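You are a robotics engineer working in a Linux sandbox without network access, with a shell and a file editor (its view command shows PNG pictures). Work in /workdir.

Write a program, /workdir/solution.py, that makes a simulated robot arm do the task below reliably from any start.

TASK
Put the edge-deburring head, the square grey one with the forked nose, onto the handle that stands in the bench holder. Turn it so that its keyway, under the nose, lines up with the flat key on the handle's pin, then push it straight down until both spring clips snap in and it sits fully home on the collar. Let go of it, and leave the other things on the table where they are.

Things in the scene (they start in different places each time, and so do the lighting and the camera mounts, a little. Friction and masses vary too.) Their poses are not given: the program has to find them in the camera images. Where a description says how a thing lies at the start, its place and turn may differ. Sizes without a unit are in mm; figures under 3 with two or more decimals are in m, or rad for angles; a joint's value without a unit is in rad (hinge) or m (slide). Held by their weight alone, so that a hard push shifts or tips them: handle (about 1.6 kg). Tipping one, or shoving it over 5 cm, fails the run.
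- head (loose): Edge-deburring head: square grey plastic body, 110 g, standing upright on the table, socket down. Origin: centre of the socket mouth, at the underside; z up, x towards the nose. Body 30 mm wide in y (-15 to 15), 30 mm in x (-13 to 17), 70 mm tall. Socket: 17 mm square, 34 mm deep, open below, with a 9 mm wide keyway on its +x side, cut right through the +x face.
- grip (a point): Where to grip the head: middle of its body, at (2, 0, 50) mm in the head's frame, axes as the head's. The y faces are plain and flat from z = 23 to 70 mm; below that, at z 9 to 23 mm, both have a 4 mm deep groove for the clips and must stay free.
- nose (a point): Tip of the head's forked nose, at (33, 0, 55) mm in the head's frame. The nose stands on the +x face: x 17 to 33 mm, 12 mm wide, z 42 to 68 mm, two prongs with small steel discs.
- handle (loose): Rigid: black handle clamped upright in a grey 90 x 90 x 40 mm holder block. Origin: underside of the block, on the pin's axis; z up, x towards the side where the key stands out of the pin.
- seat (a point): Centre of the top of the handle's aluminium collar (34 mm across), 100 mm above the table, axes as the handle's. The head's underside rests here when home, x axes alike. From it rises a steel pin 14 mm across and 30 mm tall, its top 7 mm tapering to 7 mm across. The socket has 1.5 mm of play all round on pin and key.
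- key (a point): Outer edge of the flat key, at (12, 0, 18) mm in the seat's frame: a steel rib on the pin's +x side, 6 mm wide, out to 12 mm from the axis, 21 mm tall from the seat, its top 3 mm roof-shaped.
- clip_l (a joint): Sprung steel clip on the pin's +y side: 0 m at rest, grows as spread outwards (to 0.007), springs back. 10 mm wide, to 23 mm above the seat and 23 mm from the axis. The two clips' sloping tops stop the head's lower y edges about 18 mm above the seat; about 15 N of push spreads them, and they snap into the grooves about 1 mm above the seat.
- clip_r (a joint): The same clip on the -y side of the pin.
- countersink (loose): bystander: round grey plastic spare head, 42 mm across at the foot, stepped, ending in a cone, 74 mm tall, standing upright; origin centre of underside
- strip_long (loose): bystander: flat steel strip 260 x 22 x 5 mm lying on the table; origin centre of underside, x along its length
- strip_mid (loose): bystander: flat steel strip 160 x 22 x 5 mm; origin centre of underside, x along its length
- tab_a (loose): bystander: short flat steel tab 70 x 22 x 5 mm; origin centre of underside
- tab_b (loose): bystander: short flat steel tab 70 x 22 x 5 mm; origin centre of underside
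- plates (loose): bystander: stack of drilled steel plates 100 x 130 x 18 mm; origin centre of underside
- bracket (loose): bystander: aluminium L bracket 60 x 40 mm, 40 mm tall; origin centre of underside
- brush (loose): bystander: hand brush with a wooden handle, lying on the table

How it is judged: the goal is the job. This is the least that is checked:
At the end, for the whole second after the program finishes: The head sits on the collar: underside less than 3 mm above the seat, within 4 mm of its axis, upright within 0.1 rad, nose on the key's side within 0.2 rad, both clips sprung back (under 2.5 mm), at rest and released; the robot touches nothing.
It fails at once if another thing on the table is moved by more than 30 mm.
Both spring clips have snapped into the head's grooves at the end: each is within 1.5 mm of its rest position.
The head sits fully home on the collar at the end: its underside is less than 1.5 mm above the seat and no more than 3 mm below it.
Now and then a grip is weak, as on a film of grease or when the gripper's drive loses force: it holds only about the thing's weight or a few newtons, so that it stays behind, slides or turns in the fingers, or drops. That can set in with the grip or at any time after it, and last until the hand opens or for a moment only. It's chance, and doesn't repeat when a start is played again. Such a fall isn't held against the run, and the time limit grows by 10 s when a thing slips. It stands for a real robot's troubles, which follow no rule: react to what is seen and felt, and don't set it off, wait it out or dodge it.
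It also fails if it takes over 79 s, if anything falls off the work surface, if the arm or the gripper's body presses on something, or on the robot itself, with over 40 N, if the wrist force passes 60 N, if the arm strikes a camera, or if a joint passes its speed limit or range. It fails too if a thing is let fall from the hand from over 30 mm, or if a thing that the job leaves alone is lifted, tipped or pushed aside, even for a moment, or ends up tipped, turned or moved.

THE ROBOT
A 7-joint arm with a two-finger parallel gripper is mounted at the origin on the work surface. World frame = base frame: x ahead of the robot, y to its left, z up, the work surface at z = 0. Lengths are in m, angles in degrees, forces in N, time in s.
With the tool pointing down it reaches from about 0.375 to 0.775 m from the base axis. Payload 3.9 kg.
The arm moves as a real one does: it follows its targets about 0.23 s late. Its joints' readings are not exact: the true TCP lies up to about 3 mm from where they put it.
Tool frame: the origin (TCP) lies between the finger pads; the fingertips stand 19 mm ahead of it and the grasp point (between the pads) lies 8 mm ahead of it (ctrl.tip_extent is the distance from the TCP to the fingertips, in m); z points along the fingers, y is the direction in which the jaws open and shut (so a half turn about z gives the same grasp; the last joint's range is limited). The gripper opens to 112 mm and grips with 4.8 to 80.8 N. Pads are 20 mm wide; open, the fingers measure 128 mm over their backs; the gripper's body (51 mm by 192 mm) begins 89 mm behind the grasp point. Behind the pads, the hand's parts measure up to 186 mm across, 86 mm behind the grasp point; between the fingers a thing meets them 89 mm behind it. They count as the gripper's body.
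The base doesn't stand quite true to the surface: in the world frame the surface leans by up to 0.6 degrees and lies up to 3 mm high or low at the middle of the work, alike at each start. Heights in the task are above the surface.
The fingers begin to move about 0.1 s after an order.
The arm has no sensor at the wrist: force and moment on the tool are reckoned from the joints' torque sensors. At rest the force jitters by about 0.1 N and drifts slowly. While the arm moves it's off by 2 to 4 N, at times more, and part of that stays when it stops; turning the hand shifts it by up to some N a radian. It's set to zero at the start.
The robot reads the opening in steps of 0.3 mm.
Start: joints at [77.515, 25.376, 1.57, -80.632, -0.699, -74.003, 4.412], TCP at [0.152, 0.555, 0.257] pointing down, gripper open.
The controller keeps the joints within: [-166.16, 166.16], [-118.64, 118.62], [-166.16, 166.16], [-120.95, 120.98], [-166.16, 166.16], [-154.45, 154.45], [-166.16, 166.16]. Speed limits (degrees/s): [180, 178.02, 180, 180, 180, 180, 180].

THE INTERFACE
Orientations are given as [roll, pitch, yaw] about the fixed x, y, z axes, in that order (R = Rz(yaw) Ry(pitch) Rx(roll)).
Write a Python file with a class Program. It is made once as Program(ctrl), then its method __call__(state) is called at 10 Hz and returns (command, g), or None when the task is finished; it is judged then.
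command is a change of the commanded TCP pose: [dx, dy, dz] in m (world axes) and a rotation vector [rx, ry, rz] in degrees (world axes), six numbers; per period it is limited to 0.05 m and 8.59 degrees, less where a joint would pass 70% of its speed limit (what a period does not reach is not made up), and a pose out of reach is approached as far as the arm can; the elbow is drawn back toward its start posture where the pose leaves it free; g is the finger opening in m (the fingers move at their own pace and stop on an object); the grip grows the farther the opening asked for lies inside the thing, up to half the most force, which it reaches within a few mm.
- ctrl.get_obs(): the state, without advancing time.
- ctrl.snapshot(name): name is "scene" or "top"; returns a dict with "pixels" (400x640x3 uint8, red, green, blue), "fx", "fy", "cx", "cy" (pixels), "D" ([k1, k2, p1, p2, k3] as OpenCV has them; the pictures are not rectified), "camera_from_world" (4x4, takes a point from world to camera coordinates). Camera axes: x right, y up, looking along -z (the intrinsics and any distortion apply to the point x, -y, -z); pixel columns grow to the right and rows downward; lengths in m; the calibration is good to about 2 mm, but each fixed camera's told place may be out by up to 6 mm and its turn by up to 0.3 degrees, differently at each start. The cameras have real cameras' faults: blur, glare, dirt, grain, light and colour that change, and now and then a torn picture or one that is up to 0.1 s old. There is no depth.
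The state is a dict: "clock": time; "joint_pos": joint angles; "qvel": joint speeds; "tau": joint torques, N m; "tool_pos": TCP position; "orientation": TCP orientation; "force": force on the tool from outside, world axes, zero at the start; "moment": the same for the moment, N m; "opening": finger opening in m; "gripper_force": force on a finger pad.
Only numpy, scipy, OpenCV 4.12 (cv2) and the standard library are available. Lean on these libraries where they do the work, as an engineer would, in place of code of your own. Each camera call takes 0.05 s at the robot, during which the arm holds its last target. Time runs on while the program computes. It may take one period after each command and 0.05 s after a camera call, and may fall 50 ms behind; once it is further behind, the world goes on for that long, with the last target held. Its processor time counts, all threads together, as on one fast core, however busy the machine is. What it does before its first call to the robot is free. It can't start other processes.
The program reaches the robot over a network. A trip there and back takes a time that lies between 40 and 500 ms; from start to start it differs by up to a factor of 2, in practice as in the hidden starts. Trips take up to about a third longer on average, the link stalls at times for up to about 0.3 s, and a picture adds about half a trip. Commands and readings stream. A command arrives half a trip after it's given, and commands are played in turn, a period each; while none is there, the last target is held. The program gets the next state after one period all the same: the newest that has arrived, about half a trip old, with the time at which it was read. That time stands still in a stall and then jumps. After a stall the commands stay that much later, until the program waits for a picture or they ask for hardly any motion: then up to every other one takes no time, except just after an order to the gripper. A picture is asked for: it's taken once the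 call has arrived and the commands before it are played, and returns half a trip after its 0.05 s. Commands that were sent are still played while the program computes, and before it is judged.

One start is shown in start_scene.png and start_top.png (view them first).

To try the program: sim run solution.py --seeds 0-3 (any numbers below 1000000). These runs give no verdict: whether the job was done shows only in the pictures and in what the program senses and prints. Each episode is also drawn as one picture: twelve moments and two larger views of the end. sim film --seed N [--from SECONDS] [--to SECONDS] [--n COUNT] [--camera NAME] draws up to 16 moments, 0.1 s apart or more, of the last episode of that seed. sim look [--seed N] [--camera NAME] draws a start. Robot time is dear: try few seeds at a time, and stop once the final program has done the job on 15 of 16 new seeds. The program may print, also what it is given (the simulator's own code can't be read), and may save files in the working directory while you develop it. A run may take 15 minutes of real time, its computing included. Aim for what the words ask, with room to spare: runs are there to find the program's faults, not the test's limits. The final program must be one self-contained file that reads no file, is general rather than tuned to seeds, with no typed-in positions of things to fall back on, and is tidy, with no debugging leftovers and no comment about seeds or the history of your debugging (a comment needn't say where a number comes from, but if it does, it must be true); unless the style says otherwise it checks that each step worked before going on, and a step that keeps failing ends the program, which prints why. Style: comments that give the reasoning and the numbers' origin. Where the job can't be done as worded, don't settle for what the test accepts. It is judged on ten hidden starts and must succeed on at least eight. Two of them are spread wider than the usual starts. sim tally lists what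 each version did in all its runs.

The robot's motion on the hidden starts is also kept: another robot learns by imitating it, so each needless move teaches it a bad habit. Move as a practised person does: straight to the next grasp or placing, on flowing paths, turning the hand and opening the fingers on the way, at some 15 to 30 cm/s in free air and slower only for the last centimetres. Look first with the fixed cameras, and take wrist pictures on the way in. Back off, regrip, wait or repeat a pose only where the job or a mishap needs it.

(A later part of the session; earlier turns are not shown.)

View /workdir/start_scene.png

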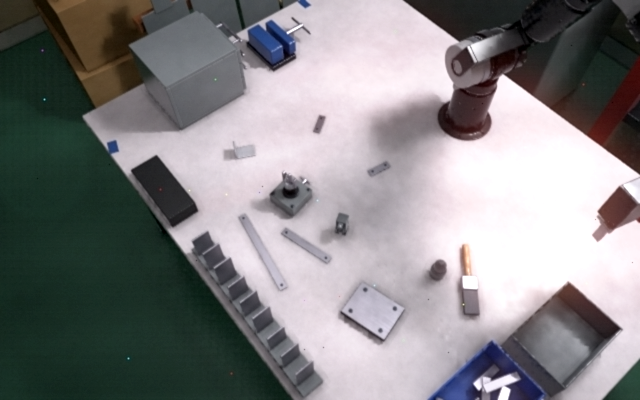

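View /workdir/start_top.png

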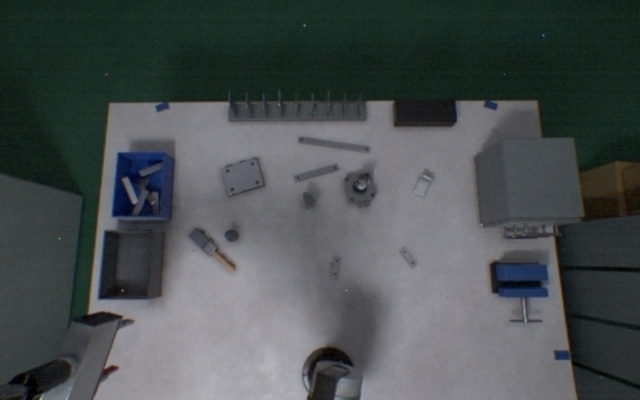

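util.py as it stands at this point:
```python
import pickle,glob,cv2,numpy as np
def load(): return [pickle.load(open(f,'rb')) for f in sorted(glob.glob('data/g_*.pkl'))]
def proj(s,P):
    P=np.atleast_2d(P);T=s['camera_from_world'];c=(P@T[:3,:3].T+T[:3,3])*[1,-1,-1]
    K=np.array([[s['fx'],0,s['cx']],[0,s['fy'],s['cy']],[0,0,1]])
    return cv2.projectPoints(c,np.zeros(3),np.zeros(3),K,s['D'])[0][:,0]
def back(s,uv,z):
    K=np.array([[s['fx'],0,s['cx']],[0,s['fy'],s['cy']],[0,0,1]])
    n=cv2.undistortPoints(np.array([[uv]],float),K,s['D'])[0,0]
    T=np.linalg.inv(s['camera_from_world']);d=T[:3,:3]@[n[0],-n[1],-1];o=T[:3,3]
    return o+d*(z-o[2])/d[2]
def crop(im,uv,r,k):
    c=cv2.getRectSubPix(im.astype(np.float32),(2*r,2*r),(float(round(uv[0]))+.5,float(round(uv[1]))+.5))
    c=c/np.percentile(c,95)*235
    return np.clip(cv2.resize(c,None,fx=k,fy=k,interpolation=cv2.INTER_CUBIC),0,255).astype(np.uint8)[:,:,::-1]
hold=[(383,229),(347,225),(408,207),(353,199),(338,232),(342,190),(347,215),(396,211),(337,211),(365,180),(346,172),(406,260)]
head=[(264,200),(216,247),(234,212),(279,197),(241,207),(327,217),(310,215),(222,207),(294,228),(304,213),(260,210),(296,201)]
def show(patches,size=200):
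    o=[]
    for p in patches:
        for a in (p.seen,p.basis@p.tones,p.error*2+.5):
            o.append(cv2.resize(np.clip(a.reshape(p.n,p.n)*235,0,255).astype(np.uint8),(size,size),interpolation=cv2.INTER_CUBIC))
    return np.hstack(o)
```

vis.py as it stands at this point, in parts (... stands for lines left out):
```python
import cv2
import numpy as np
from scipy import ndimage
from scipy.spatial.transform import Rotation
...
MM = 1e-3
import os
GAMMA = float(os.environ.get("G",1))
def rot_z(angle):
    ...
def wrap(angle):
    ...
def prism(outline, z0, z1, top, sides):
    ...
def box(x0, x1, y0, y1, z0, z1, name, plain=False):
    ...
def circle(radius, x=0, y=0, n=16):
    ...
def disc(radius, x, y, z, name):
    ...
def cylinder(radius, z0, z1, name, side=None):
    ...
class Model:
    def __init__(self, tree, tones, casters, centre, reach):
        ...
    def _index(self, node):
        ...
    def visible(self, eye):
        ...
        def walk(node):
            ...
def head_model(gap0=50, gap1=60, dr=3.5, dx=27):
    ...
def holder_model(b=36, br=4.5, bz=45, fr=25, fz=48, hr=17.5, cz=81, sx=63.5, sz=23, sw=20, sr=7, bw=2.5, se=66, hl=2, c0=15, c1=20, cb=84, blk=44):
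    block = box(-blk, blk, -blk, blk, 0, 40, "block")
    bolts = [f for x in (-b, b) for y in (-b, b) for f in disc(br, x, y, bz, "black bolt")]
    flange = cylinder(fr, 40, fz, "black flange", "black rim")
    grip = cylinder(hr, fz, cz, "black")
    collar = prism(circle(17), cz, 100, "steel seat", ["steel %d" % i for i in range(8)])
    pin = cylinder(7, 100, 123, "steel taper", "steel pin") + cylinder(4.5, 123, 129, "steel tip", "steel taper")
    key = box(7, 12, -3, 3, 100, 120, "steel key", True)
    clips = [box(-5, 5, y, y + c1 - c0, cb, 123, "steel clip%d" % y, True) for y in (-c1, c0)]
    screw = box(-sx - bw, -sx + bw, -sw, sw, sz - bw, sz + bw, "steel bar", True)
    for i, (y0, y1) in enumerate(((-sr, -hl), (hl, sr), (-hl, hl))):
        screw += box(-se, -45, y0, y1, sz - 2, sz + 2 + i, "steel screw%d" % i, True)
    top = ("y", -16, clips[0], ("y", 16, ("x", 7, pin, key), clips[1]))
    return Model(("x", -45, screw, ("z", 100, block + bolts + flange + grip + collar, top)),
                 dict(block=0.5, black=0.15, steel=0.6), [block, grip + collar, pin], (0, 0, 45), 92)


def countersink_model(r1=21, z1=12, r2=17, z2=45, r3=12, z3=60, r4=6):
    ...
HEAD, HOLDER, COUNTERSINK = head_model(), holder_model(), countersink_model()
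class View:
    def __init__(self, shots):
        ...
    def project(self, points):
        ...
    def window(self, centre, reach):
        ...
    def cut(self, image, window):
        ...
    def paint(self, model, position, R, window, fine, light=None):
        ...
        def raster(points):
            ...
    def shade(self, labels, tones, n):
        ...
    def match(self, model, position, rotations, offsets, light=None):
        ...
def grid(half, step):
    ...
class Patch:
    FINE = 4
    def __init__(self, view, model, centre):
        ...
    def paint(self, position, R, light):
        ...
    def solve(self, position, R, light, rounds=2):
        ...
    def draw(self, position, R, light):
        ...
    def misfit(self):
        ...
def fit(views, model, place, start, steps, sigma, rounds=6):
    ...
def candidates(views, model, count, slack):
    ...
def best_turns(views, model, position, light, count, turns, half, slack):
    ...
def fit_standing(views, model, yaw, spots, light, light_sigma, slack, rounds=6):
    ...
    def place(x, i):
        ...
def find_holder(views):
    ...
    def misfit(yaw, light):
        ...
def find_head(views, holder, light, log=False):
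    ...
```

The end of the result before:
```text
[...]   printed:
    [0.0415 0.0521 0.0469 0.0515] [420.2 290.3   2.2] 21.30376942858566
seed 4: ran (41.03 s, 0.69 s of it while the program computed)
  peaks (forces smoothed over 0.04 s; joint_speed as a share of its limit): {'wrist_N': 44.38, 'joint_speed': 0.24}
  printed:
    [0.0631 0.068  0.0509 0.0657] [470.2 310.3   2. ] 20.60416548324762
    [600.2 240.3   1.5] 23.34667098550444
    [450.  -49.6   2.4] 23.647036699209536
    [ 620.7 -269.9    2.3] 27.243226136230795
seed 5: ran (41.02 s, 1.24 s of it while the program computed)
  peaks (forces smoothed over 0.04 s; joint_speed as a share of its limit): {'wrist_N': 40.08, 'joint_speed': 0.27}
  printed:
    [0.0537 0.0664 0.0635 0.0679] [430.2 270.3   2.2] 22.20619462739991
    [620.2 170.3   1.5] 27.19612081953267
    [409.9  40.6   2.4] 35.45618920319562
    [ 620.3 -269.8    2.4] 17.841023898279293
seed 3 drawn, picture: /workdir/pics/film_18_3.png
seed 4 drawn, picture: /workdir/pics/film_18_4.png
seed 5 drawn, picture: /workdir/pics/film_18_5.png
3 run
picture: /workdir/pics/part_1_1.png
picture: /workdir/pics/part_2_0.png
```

```bash
cd /workdir; cat > t7.py <<'E'
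from util import *
from vis import *
from scipy.spatial.transform import Rotation as Ro
t=[]
for f in sorted(glob.glob('data/e_*')):
    log,shots,info=pickle.load(open(f,'rb'))
    n,p,st=shots[-1]; t.append(crop(p['pixels'],proj(p,st['tool_pos']+[0,0,.06])[0],60,5))
for f in sorted(glob.glob('data/t_*'))[:1]:
    log,shots,info=pickle.load(open(f,'rb'))
    for n,p,st in shots[3:]: t.append(crop(p['pixels'],proj(p,st['tool_pos']+[0,0,.06])[0],60,5))
cv2.imwrite('pics/fit.png',np.vstack([np.hstack(t[:3]),np.hstack(t[3:6])]))
a=cv2.imread('pics/part_1_1.png')[80:270,190:350];b=cv2.imread('pics/part_2_0.png')[20:210,190:350]
cv2.imwrite('pics/f2.png',cv2.resize(np.hstack([a,b]),None,fx=5,fy=5,interpolation=cv2.INTER_CUBIC))
E
python3 t7.py
```

View /workdir/pics/fit.png

View /workdir/pics/f2.png

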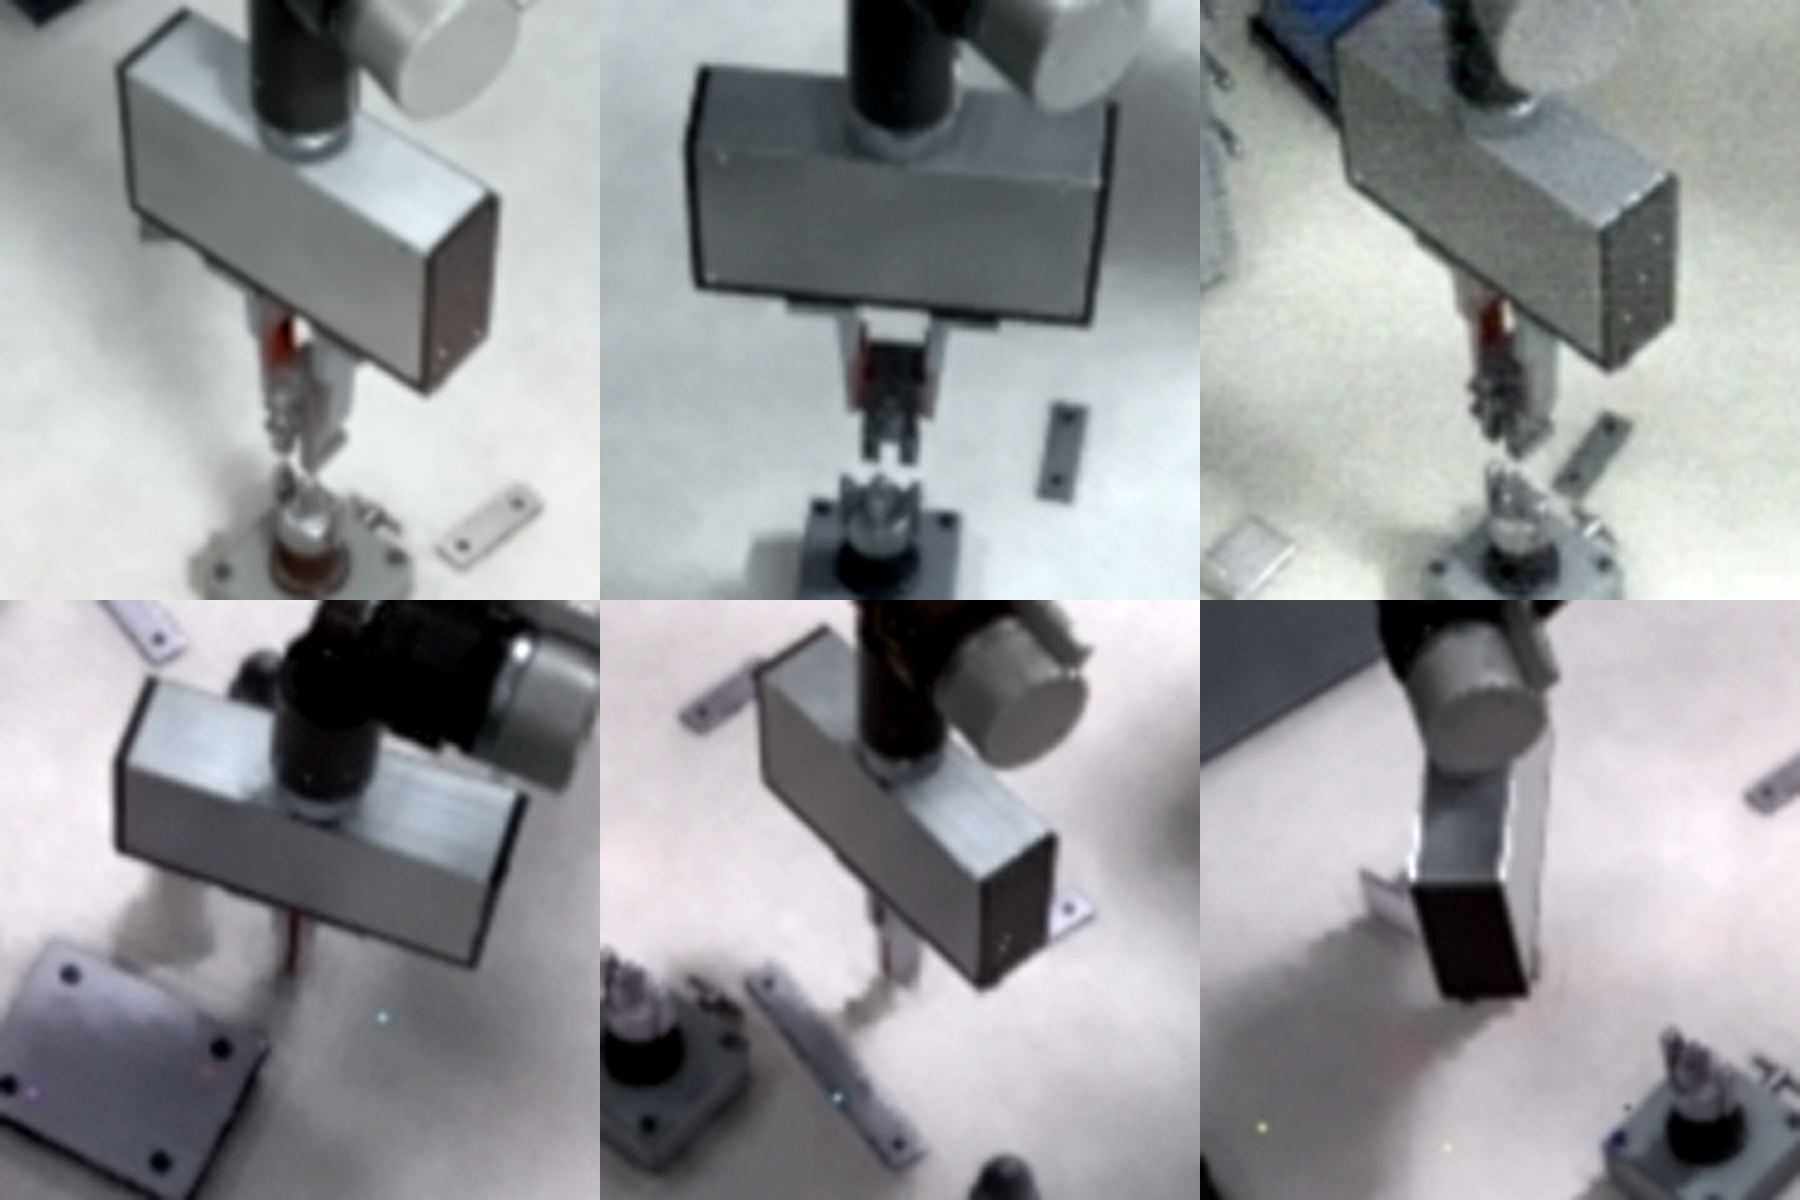

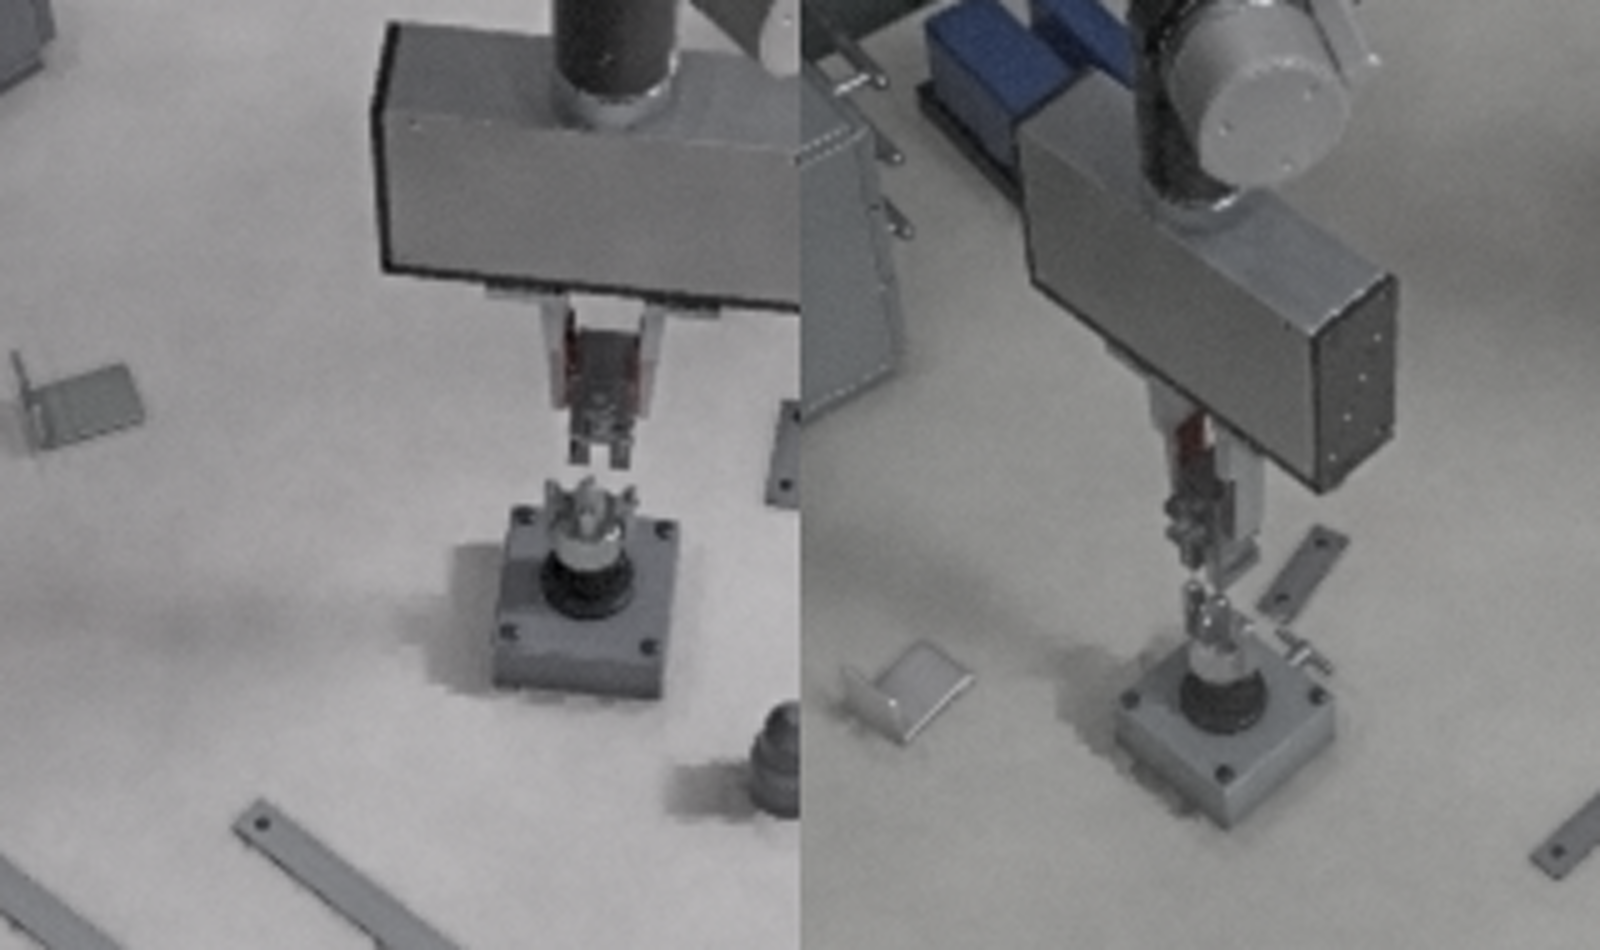

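```bash
cd /workdir; cp vis.py vis_old.py; cat > vis.py <<'E'
import cv2
import numpy as np
from scipy import ndimage
from scipy.spatial.transform import Rotation

cv2.setNumThreads(1)
MM = 1e-3
UP = np.array([0.0, 0.0, 1.0])
GRIP = np.array([2, 0, 54]) * MM
GRASP_AHEAD = 8 * MM
HP = 0.8


def table_height(p):
    return 2.25 * MM - 0.0036 * (p[0] - 0.5) - 0.0014 * p[1]


def rot_z(angle):
    c, s = np.cos(angle), np.sin(angle)
    return np.array([[c, -s, 0], [s, c, 0], [0, 0, 1.0]])


def rot_y(angle):
    c, s = np.cos(angle), np.sin(angle)
    return np.array([[c, 0, s], [0, 1.0, 0], [-s, 0, c]])


def wrap(angle):
    return (angle + np.pi) % (2 * np.pi) - np.pi


# ------------------------------------------------------------------ models
def prism(outline, z0, z1, top, sides):
    n = len(outline)
    lo, hi = np.c_[outline, np.full(n, z0)], np.c_[outline, np.full(n, z1)]
    faces = [(hi, top), (lo[::-1], top + " under")]
    for i in range(n):
        j = (i + 1) % n
        faces.append((np.array([lo[i], lo[j], hi[j], hi[i]]), sides[i * len(sides) // n]))
    return faces


def box(x0, x1, y0, y1, z0, z1, name, sides=None):
    sides = sides or [name + s for s in (" -y", " +x", " +y", " -x")]
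    return prism([(x0, y0), (x1, y0), (x1, y1), (x0, y1)], z0, z1, name, sides)


def circle(radius, x=0, y=0, n=16):
    a = np.arange(n) * 2 * np.pi / n
    return np.c_[x + radius * np.cos(a), y + radius * np.sin(a)]


def disc(radius, x, y, z, name):
    return [(np.c_[circle(radius, x, y, 10), np.full(10, z)], name)]


def cylinder(radius, z0, z1, name, shades=1):
    return prism(circle(radius), z0, z1, name, [f"{name} side{i}" for i in range(shades)])


def stack(axis, *items):
    """Parts and the planes between them, in rising order along an axis."""
    return items[0] if len(items) == 1 else (axis, items[1], items[0], stack(axis, *items[2:]))


TONES = dict(table=1.0, shadow=0.75, grey=0.5, dark=0.3, black=0.15, steel=0.6)
LABELS = ["table", "shadow"]


class Model:
    def __init__(self, tree, casters=()):
        self.points, self.faces = [], []
        self.tree = self._index(tree)
        self.points = np.array(self.points) * MM
        corners = np.array([self.points[a:a + 3] for a, _, _ in self.faces])
        self.normals = np.cross(corners[:, 1] - corners[:, 0], corners[:, 2] - corners[:, 1])
        self.offsets = (self.normals * corners[:, 0]).sum(1)
        self.casters = [np.unique(np.vstack([f[0] for f in c]), axis=0) * MM for c in casters]

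    def _index(self, node):
        if isinstance(node, tuple):
            axis, value, below, above = node
            return "xyz".index(axis), value * MM, self._index(below), self._index(above)
        first = len(self.faces)
        for corners, name in node:
            if name not in LABELS:
                LABELS.append(name)
            self.faces.append((len(self.points), len(self.points) + len(corners), LABELS.index(name)))
            self.points.extend(corners)
        return list(range(first, len(self.faces)))

    def visible(self, eye):
        facing = (self.normals @ eye > self.offsets).tolist()

        def walk(node):
            if isinstance(node, list):
                return [self.faces[i] for i in node if facing[i]]
            axis, value, below, above = node
            far, near = (below, above) if eye[axis] > value else (above, below)
            return walk(far) + walk(near)
        return walk(self.tree)


def head_model(gap0=49, gap1=61, dr=3.5, dx=27, nz=68, nw=6):
    def walls(half, z0, z1, face=None):
        left, right = face or "grey -y", face or "grey +y"
        back = box(-13, -8.5, -half, half, z0, z1, "grey ledge", [left, "dark socket", right, "grey -x"])
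        legs = [box(-8.5, 17, -half, -4.5, z0, z1, "grey ledge", [left, "grey +x", "dark socket", "grey -x"]),
                box(-8.5, 17, 4.5, half, z0, z1, "grey ledge", ["dark socket", "grey +x", right, "grey -x"])]
        return stack("x", back, -8.5, stack("y", legs[0], 0, legs[1]))
    body = stack("z", walls(15, 0, 9), 9, walls(11, 9, 23, "dark groove"), 23, walls(15, 23, 34), 34,
                 box(-13, 17, -15, 15, 34, 70, "grey"))
    outline = [(17, -nw), (27, -nw), (31.2, -4.2), (33, 0), (31.2, 4.2), (27, nw), (17, nw)]
    lower = prism(outline, 42, gap0, "grey prong", ["grey nose"])
    upper = prism(outline, gap1, nz, "grey", ["grey nose"]) + disc(dr, dx, 0, nz, "steel disc")
    return Model(stack("x", body, 17, stack("z", lower, 55, upper)), [box(-13, 17, -15, 15, 0, 70, ""), lower + upper])


def holder_model(b=36, br=4.5, bz=45, fr=25, fz=48, hr=17.5, cz=81, sx=63.5, sz=23, sw=20, sr=7, bw=2.5, se=66, hl=2, c0=15, c1=20, cb=84, blk=44.5):
    block = box(-blk, blk, -blk, blk, 0, 40, "grey block")
    bolts = [f for x in (-b, b) for y in (-b, b) for f in disc(br, x, y, bz, "black bolt")]
    handle = cylinder(fr, 40, fz, "black ring") + cylinder(hr, fz, cz, "black handle")
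    collar = cylinder(17, cz, 100, "steel collar", 8)
    pin = cylinder(7, 100, 123, "steel pin") + cylinder(4.5, 123, 129, "steel tip")
    key = box(7, 12, -3, 3, 100, 120, "steel key", ["steel key"])
    clips = [box(-5, 5, y, y + c1 - c0, cb, 123, f"steel clip{y}", [f"steel clip{y}"]) for y in (-c1, c0)]
    bar = screw = box(-sx - bw, -sx + bw, -sw, sw, sz - bw, sz + bw, "steel bar", ["steel bar"])
    for i, (y0, y1) in enumerate(((-sr, -hl), (hl, sr), (-hl, hl))):
        screw = screw + box(-se, -45, y0, y1, sz - 2, sz + 2 + i, f"steel screw{i}", [f"steel screw{i}"])
    top = stack("y", clips[0], -15, stack("x", pin, 7, key), 15, clips[1])
    return Model(stack("x", screw, -45, stack("z", block + bolts + handle + collar, 100, top)),
                 [block, handle[18:] + collar, pin, bar])


def countersink_model(r1=21, z1=12, r2=18, z2=40, r3=14, z3=56, r4=7, z4=68):
    steps = [prism(circle(r), z0, z, "grey", ["grey -y", "grey +x", "grey +y", "grey -x"])
             for r, z0, z in ((r1, 0, z1), (r2, z1, z2), (r3, z2, z3), (r4, z3, z4))]
    return Model(sum(steps, []), steps)


def hand_model(hx=25.5, hy=96, cap=3.5, z0=89, pl=4, z1=185, wr=24, wz=10, wr2=24):
    case = stack("z", box(-hx, hx, cap - hy, hy - cap, z0, z0 + pl, "black plate", ["black plate"]), z0 + pl,
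                 box(-hx, hx, cap - hy, hy - cap, z0 + pl, z1, "steel case"))
    caps = [box(-hx, hx, y, y + cap, z0, z1, "black cap", ["dark end", "black cap"] * 2) for y in (-hy, hy - cap)]
    wrist = cylinder(wr2, z1, z1 + wz, "steel flange", 4) + cylinder(wr, z1 + wz, z1 + 90, "black wrist")
    return Model(stack("z", stack("y", caps[0], cap - hy, case, hy - cap, caps[1]), z1, wrist))


def finger_model(w=10, pad=2, t=8, pz=25, tip=11, w2=12, t2=11, z2=40, sl=45, sz=80, sw=12):
    """Origin at the middle of the pad's face; the finger lies on the +y side."""
    lower = stack("y", box(-w, w, 0, pad, -tip, pz, "dark pad", ["dark pad"]), pad, box(-w, w, pad, t, -tip, z2, "steel finger"))
    return Model(stack("z", lower, z2, box(-w2, w2, pad, t2, z2, sz, "steel finger"), sz, box(-sw, sw, 0, sl, sz, 89, "dark slide", ["dark slide"])))


HEAD, HOLDER, COUNTERSINK, HAND, FINGER = head_model(), holder_model(), countersink_model(), hand_model(), finger_model()
HEAD_MIDDLE = np.array([5, 0, 35]) * MM


def label_tones():
    return np.array([TONES[n.split()[0]] for n in LABELS], np.float32)


# ------------------------------------------------------------------ views
class View:
    def __init__(self, shots, empty=None):
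        shot = shots[0]
        grey = np.mean([s["pixels"].mean(axis=2, dtype=np.float32) for s in shots], axis=0)
        world_to_cam = np.diag([1.0, -1.0, -1.0]) @ shot["camera_from_world"][:3]
        self.R, self.t = world_to_cam[:, :3], world_to_cam[:, 3]
        self.eye = -self.R.T @ self.t
        self.focal = np.array([shot["fx"], shot["fy"]])
        self.middle = np.array([shot["cx"], shot["cy"]])
        self.D = shot["D"]
        if empty is None:
            self.shift, self.blur = np.zeros(2), 0.8
            table = cv2.morphologyEx(cv2.GaussianBlur(grey, (0, 0), 1.5), cv2.MORPH_CLOSE, np.ones((55, 55), np.uint8))
            self.table = np.maximum(cv2.blur(table, (25, 25)), 2.0)
            self.backdrop = np.ones_like(grey)
        else:
            self.shift, self.blur, self.backdrop = empty.shift.copy(), empty.blur, empty.tone
            lit = empty.tone > 0.8
            self.table = empty.table * np.median(grey[lit] / (empty.table * empty.tone)[lit])
        self.tone = grey / self.table

    def project(self, points):
        c = points @ self.R.T + self.t
        xy = c[..., :2] / c[..., 2:]
        r2 = (xy ** 2).sum(-1, keepdims=True)
        return xy * (1 + r2 * (self.D[0] + r2 * (self.D[1] + r2 * self.D[4]))) * self.focal + self.middle + self.shift


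def grid(half, step):
    a = np.arange(-half, half + step / 2, step)
    x, y = np.meshgrid(a, a, indexing="ij")
    return np.dstack([x, y, 0 * x])


def detail(image):
    return image - HP * cv2.blur(image, (9, 9))


class Patch:
    def __init__(self, view, centre, reach, fine=4):
        self.view, self.centre, self.fine = view, centre, fine
        half = int(reach * view.focal[0] / np.linalg.norm(centre - view.eye)) + 3
        self.n = n = 2 * half + 1
        self.corner = np.round(view.project(centre)) - half
        self.pixels = (np.dstack(np.mgrid[:n, :n][::-1]) + self.corner).astype(np.float32)
        self.raw = self.cut(view.tone)
        self.seen = detail(self.raw).ravel()
        self.backdrop = self.cut(view.backdrop)
        cell = np.arange(n * fine) // fine
        self.cell = (cell[:, None] * n + cell).ravel()
        self.trust = np.ones(n * n)

    def cut(self, image):
        return cv2.remap(image, self.pixels, None, cv2.INTER_NEAREST, borderMode=cv2.BORDER_REPLICATE)

    def paint(self, figure, light):
        labels = np.zeros((self.n * self.fine,) * 2, np.uint8)

        def raster(points):
            return np.round(((self.view.project(points) - self.corner + 0.5) * self.fine - 0.5) * 16).astype(np.int32)
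        if light is not None:
            for model, position, R in figure:
                for caster in model.casters:
                    p = caster @ R.T + position
                    cv2.fillConvexPoly(labels, cv2.convexHull(raster(p + p[:, 2:] * (light[0], light[1], -1))), 1, shift=4)
        for model, position, R in figure:
            corners = raster(model.points @ R.T + position)
            for a, b, label in model.visible(R.T @ (self.view.eye - position)):
                cv2.fillConvexPoly(labels, corners[a:b], label, shift=4)
        return labels

    def soften(self, image):
        return cv2.GaussianBlur(image, (0, 0), self.view.blur)

    def shrink(self, image):
        return self.soften(cv2.resize(image, (self.n, self.n), interpolation=cv2.INTER_AREA))

    def layers(self, figure, light):
        """One picture per visible face: the share of each pixel that it covers."""
        labels = self.paint(figure, light).ravel()
        present = np.bincount(labels, minlength=len(LABELS)) > 0
        present[:2] = True
        k = present.sum()
        cover = np.bincount(self.cell * k + (present.cumsum() - 1)[labels], minlength=self.n ** 2 * k)
        cover = self.soften(cover.reshape(self.n, self.n, k).astype(np.float32) / self.fine ** 2)
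        cover[..., :2] *= self.backdrop[..., None]
        return np.flatnonzero(present), cover

    RIDGE = 0.03

    def solve(self, figure, light=None, rounds=2):
        used, cover = self.layers(figure, light)
        self.near = np.clip(cv2.GaussianBlur(cover[..., 2:].sum(2), (0, 0), 3.0) * 8, 0.1, 1).ravel()
        self.basis = detail(cover).reshape(-1, len(used))
        self.tones = label_tones()
        prior = self.tones[used]
        for _ in range(rounds):
            weighted = self.basis.T * (self.near * self.trust)
            self.tones[used] = np.linalg.solve(weighted @ self.basis + self.RIDGE * np.eye(len(used)), weighted @ self.seen + self.RIDGE * prior)
            self.error = self.seen - self.basis @ self.tones[used]
            self.noise = max(np.sqrt(np.average(self.error ** 2, weights=self.near * self.trust)), 0.008)
            self.trust = 1 / (1 + (self.error / (2.5 * self.noise)) ** 2)
        self.drawn = cover @ self.tones[used]
        return self.misfit()

    def draw(self, figure, light):
        labels = self.paint(figure, light)
        ground = np.where(np.arange(len(LABELS)) < 2, self.tones, 0).astype(np.float32)
        lut = np.zeros((2, 256), np.float32)
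        lut[:, :len(LABELS)] = ground, self.tones - ground
        return detail(self.shrink(cv2.LUT(labels, lut[0])) * self.backdrop + self.shrink(cv2.LUT(labels, lut[1]))).ravel()

    def misfit(self):
        spread = np.cov(self.seen, aweights=self.near)
        return np.average(np.log1p(self.error ** 2 / (0.08 * spread)), weights=self.near) * 0.08

    def prepare_scan(self, offsets):
        steps = (self.view.project(self.centre + offsets) - self.view.project(self.centre)).astype(np.float32)
        maps = (self.pixels.reshape(1, -1, 2) + steps.reshape(-1, 1, 2))
        self.shifted = cv2.remap(detail(self.view.tone), maps, None, cv2.INTER_CUBIC, borderMode=cv2.BORDER_REPLICATE)
        radius = np.hypot(*np.mgrid[-1:1:self.n * 1j, -1:1:self.n * 1j]).ravel()
        self.focus = np.clip(2.4 * (1.05 - radius), 0.03, 1).astype(np.float32)
        self.shifted -= (self.shifted @ self.focus / self.focus.sum())[:, None]
        self.energy = self.shifted ** 2 @ self.focus
        self.scan_shape = offsets.shape[:2]

    def scan(self, figure, light=None):
        """Share of the contrast left unexplained for every offset."""
        used, cover = self.layers(figure, light)
        basis = detail(cover).reshape(-1, len(used))
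        basis -= self.focus @ basis / self.focus.sum()
        nominal = label_tones()[used]
        nominal = (nominal - 1) / np.linalg.norm(nominal - 1)
        ridge = 0.5 * (np.eye(len(used)) - np.outer(nominal, nominal)) + 1e-3 * np.eye(len(used))
        weighted = basis.T * self.focus
        b = weighted @ self.shifted.T
        explained = (b * np.linalg.solve(weighted @ basis + ridge, b)).sum(0) * (nominal @ b > 0)
        return (1 - explained / self.energy.mean()).reshape(self.scan_shape)

    def correlate(self, figures, offsets):
        n = self.n
        template = np.mean([self.shrink(label_tones()[self.paint(f, None)]) for f in figures], axis=0)
        template -= template.mean()
        steps = (self.view.project(self.centre + offsets) - self.view.project(self.centre)).astype(np.float32)
        m = int(np.abs(steps).max()) + 2
        image = cv2.getRectSubPix(self.view.tone, (n + 2 * m,) * 2, tuple(self.corner + n // 2))
        cov = cv2.matchTemplate(image, template, cv2.TM_CCORR) / n ** 2
        inner = np.s_[n // 2:-(n // 2), n // 2:-(n // 2)]
        var = (cv2.blur(image ** 2, (n, n)) - cv2.blur(image, (n, n)) ** 2)[inner]
        score = cov / template.std() / np.sqrt(np.maximum(var, 0) + 0.05 ** 2)
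        return cv2.remap(score, steps + m, None, cv2.INTER_LINEAR)


def fit(patches, place, start, steps, sigma, rounds=6, prior=None):
    """place(params, i) -> figure, light"""
    x, steps = np.array(start, float), np.array(steps, float)
    prior = np.array(start if prior is None else prior, float)
    stiff = (steps / sigma) ** 2
    for p in patches:
        p.trust[:] = 1
    for _ in range(rounds):
        H, g = np.diag(stiff), stiff * (prior - x) / steps
        for i, p in enumerate(patches):
            p.solve(*place(x, i))
            J = np.array([p.draw(*place(x + d, i)) - p.draw(*place(x - d, i)) for d in np.diag(steps)]).T / 2
            w = p.near * p.trust
            weighted = p.basis.T * w
            J = J - p.basis @ np.linalg.solve(weighted @ p.basis + p.RIDGE * np.eye(len(weighted)), weighted @ J)
            w = w / p.noise ** 2 / 8
            H += (J.T * w) @ J
            g += (J.T * w) @ p.error
        step = np.linalg.solve(H, g)
        x += np.clip(1.3 * step, -3, 3) * steps
        if np.abs(step).max() < 0.1:
            break
    fit.sd = np.sqrt(np.diag(np.linalg.inv(H))) * steps
    return x, np.mean([p.solve(*place(x, i)) for i, p in enumerate(patches)])


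def hand_figure(view, position, R, opening, held=None, hand=None, finger=None):
    near = 1 if (view.eye - position) @ R[:, 1] > 0 else -1
    fingers = [(finger or FINGER, position + s * R[:, 1] * opening / 2, R * (s, s, 1)) for s in (-near, near)]
    return [fingers[0]] + ([held] if held else []) + [fingers[1], (hand or HAND, position, R)]


def hand_pose(state):
    R = Rotation.from_euler("xyz", state["orientation"], degrees=True).as_matrix() * (1, -1, -1)
    p = state["tool_pos"] - GRASP_AHEAD * R[:, 2]
    return p - table_height(p) * UP, R


def locate_hand(view, position, R, opening, **kw):
    offsets = grid(0.018, 0.003)
    rough = Patch(view, position + 0.11 * R[:, 2], 0.12, 2)
    rough.prepare_scan(offsets)
    cost = rough.scan(hand_figure(view, position, R, opening, **kw))
    start = offsets.reshape(-1, 3)[cost.argmin()]
    patch = Patch(view, rough.centre + start, 0.115)
    x, misfit = fit([patch], lambda x, i: (hand_figure(view, position + np.r_[x, 0], R, opening, **kw), None), start[:2], [MM, MM], 0.02)
    return np.r_[x, 0], misfit, patch
E
cat >> util.py <<'E'
def show(patches,size=200):
    o=[]
    for p in patches:
        for a in (p.raw,p.drawn,p.error*2+.5):
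            o.append(cv2.resize(np.clip(a.reshape(p.n,p.n)*235,0,255).astype(np.uint8),(size,size),interpolation=cv2.INTER_CUBIC))
    return np.hstack(o)
def tile(o,c):
    o=o+[o[0]*0]*(-len(o)%c)
    return np.vstack([np.hstack(o[i:i+c]) for i in range(0,len(o),c)])
np.set_printoptions(suppress=True,precision=2,linewidth=200)
E
cat > t8.py <<'E'
from util import *
from vis import *
import inspect,time,sys
S=[]
for f in sorted(glob.glob('data/[et]_*')):
    log,shots,info=pickle.load(open(f,'rb'))
    e=View([shots[0][1]])
    for j,(n,p,st) in enumerate(shots[2:]):
        if n=='scene' and not('e_' in f and j in(2,3,4)): S.append((f,View([p],e),*hand_pose(st),st['opening']))
par={k:p.default for k,p in inspect.signature(hand_model).parameters.items()}
fp={k:p.default for k,p in inspect.signature(finger_model).parameters.items()}
def cost(par,fp):
    M,F=hand_model(**par),finger_model(**fp)
    c=0
    for s,r in zip(S,R): r[2].trust[:]=1; c+=r[2].solve(hand_figure(s[1],s[2]+r[0],s[3],s[4],hand=M,finger=F))
    return c/len(S)
for it in range(5):
    M,F=hand_model(**par),finger_model(**fp)
    R=[locate_hand(*s[1:],hand=M,finger=F) for s in S]
    c=cost(par,fp)
    for d in (par,fp):
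      for k in d:
        if k in('z0','tip') or d is fp and it<2: continue
        for s in (1,-1):
            s*= (3 if it<2 else 1) if k in('z1','wz') else 3 if k in('pz','z2','sl','sz') else .5
            while True:
                d[k]+=s;c2=cost(par,fp)
                if c2<c-1e-6 and d[k]>.6: c=c2
                else: d[k]-=s;break
    print(c,par,fp,flush=True)
t=time.process_time()
R=[locate_hand(*s[1:],hand=M,finger=F) for s in S];print((time.process_time()-t)/len(S))
for s,r in zip(S,R): print(s[0],s[2],r[0]*1e3,round(r[1],3))
cv2.imwrite('pics/fit.png',tile([show([r[2]],300) for r in R],2))
E
export OPENBLAS_NUM_THREADS=1; time python3 t8.py
```

View /workdir/pics/fit.png

```text
0.0849012010387654 {'hx': 25.5, 'hy': 96.0, 'cap': 4.5, 'z0': 89, 'pl': 2.0, 'z1': 188, 'wr': 24.0, 'wz': 22, 'wr2': 26.0} {'w': 10, 'pad': 2, 't': 8, 'pz': 25, 'tip': 11, 'w2': 12, 't2': 11, 'z2': 40, 'sl': 45, 'sz': 80, 'sw': 12}
0.08268379636069693 {'hx': 25.0, 'hy': 96.0, 'cap': 4.5, 'z0': 89, 'pl': 2.0, 'z1': 188, 'wr': 24.5, 'wz': 22, 'wr2': 26.0} {'w': 10, 'pad': 2, 't': 8, 'pz': 25, 'tip': 11, 'w2': 12, 't2': 11, 'z2': 40, 'sl': 45, 'sz': 80, 'sw': 12}
0.08054207107390286 {'hx': 25.0, 'hy': 96.0, 'cap': 5.0, 'z0': 89, 'pl': 2.0, 'z1': 189, 'wr': 24.5, 'wz': 20, 'wr2': 26.0} {'w': 12.5, 'pad': 1.0, 't': 8.0, 'pz': 37, 'tip': 11, 'w2': 19.5, 't2': 11.5, 'z2': 40, 'sl': 45, 'sz': 59, 'sw': 13.0}
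0.07986949916609208 {'hx': 25.0, 'hy': 96.0, 'cap': 5.0, 'z0': 89, 'pl': 3.0, 'z1': 189, 'wr': 24.5, 'wz': 20, 'wr2': 26.0} {'w': 12.5, 'pad': 2.0, 't': 8.0, 'pz': 37, 'tip': 11, 'w2': 20.5, 't2': 11.5, 'z2': 40, 'sl': 39, 'sz': 59, 'sw': 13.5}
0.07997371506771851 {'hx': 25.0, 'hy': 96.0, 'cap': 5.0, 'z0': 89, 'pl': 3.0, 'z1': 189, 'wr': 24.5, 'wz': 20, 'wr2': 26.0} {'w': 12.5, 'pad': 2.0, 't': 8.0, 'pz': 37, 'tip': 11, 'w2': 20.5, 't2': 11.0, 'z2': 40, 'sl': 39, 'sz': 59, 'sw': 13.5}
0.09531939392857122
data/e_1799222823380.pkl [0.47 0.37 0.05] [-4.85  3.29  0.  ] 0.09
data/e_1799222823380.pkl [ 0.51 -0.07  0.22] [-5.11  1.11  0.  ] 0.059
data/e_1799222826466.pkl [0.58 0.29 0.05] [-0.67 -1.43  0.  ] 0.086
data/e_1799222826466.pkl [ 0.49 -0.03  0.22] [-2.1  -2.95  0.  ] 0.055
data/e_1799222829925.pkl [0.59 0.2  0.05] [-11.92  -5.56   0.  ] 0.105
data/e_1799222829925.pkl [ 0.49 -0.2   0.22] [-15.87 -10.51   0.  ] 0.072
data/t_1799222933907.pkl [0.47 0.31 0.02] [-10.85  -5.08   0.  ] 0.073
data/t_1799222933907.pkl [0.6  0.24 0.02] [-9.51 -4.77  0.  ] 0.074
data/t_1799222933907.pkl [ 0.45 -0.05  0.02] [-11.27  -7.9    0.  ] 0.062
data/t_1799222933907.pkl [ 0.62 -0.27  0.02] [-6.17 -6.72  0.  ] 0.074
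data/t_1799222935439.pkl [0.43 0.27 0.02] [-6.05 -8.72  0.  ] 0.097
data/t_1799222935439.pkl [0.62 0.17 0.02] [-4.59 -7.8   0.  ] 0.102
data/t_1799222935439.pkl [0.41 0.04 0.02] [ -7.55 -10.29   0.  ] 0.064
data/t_1799222935439.pkl [ 0.62 -0.27  0.02] [ -2.82 -10.43   0.  ] 0.08

real	0m36.436s
user	0m35.441s
sys	0m0.865s
```

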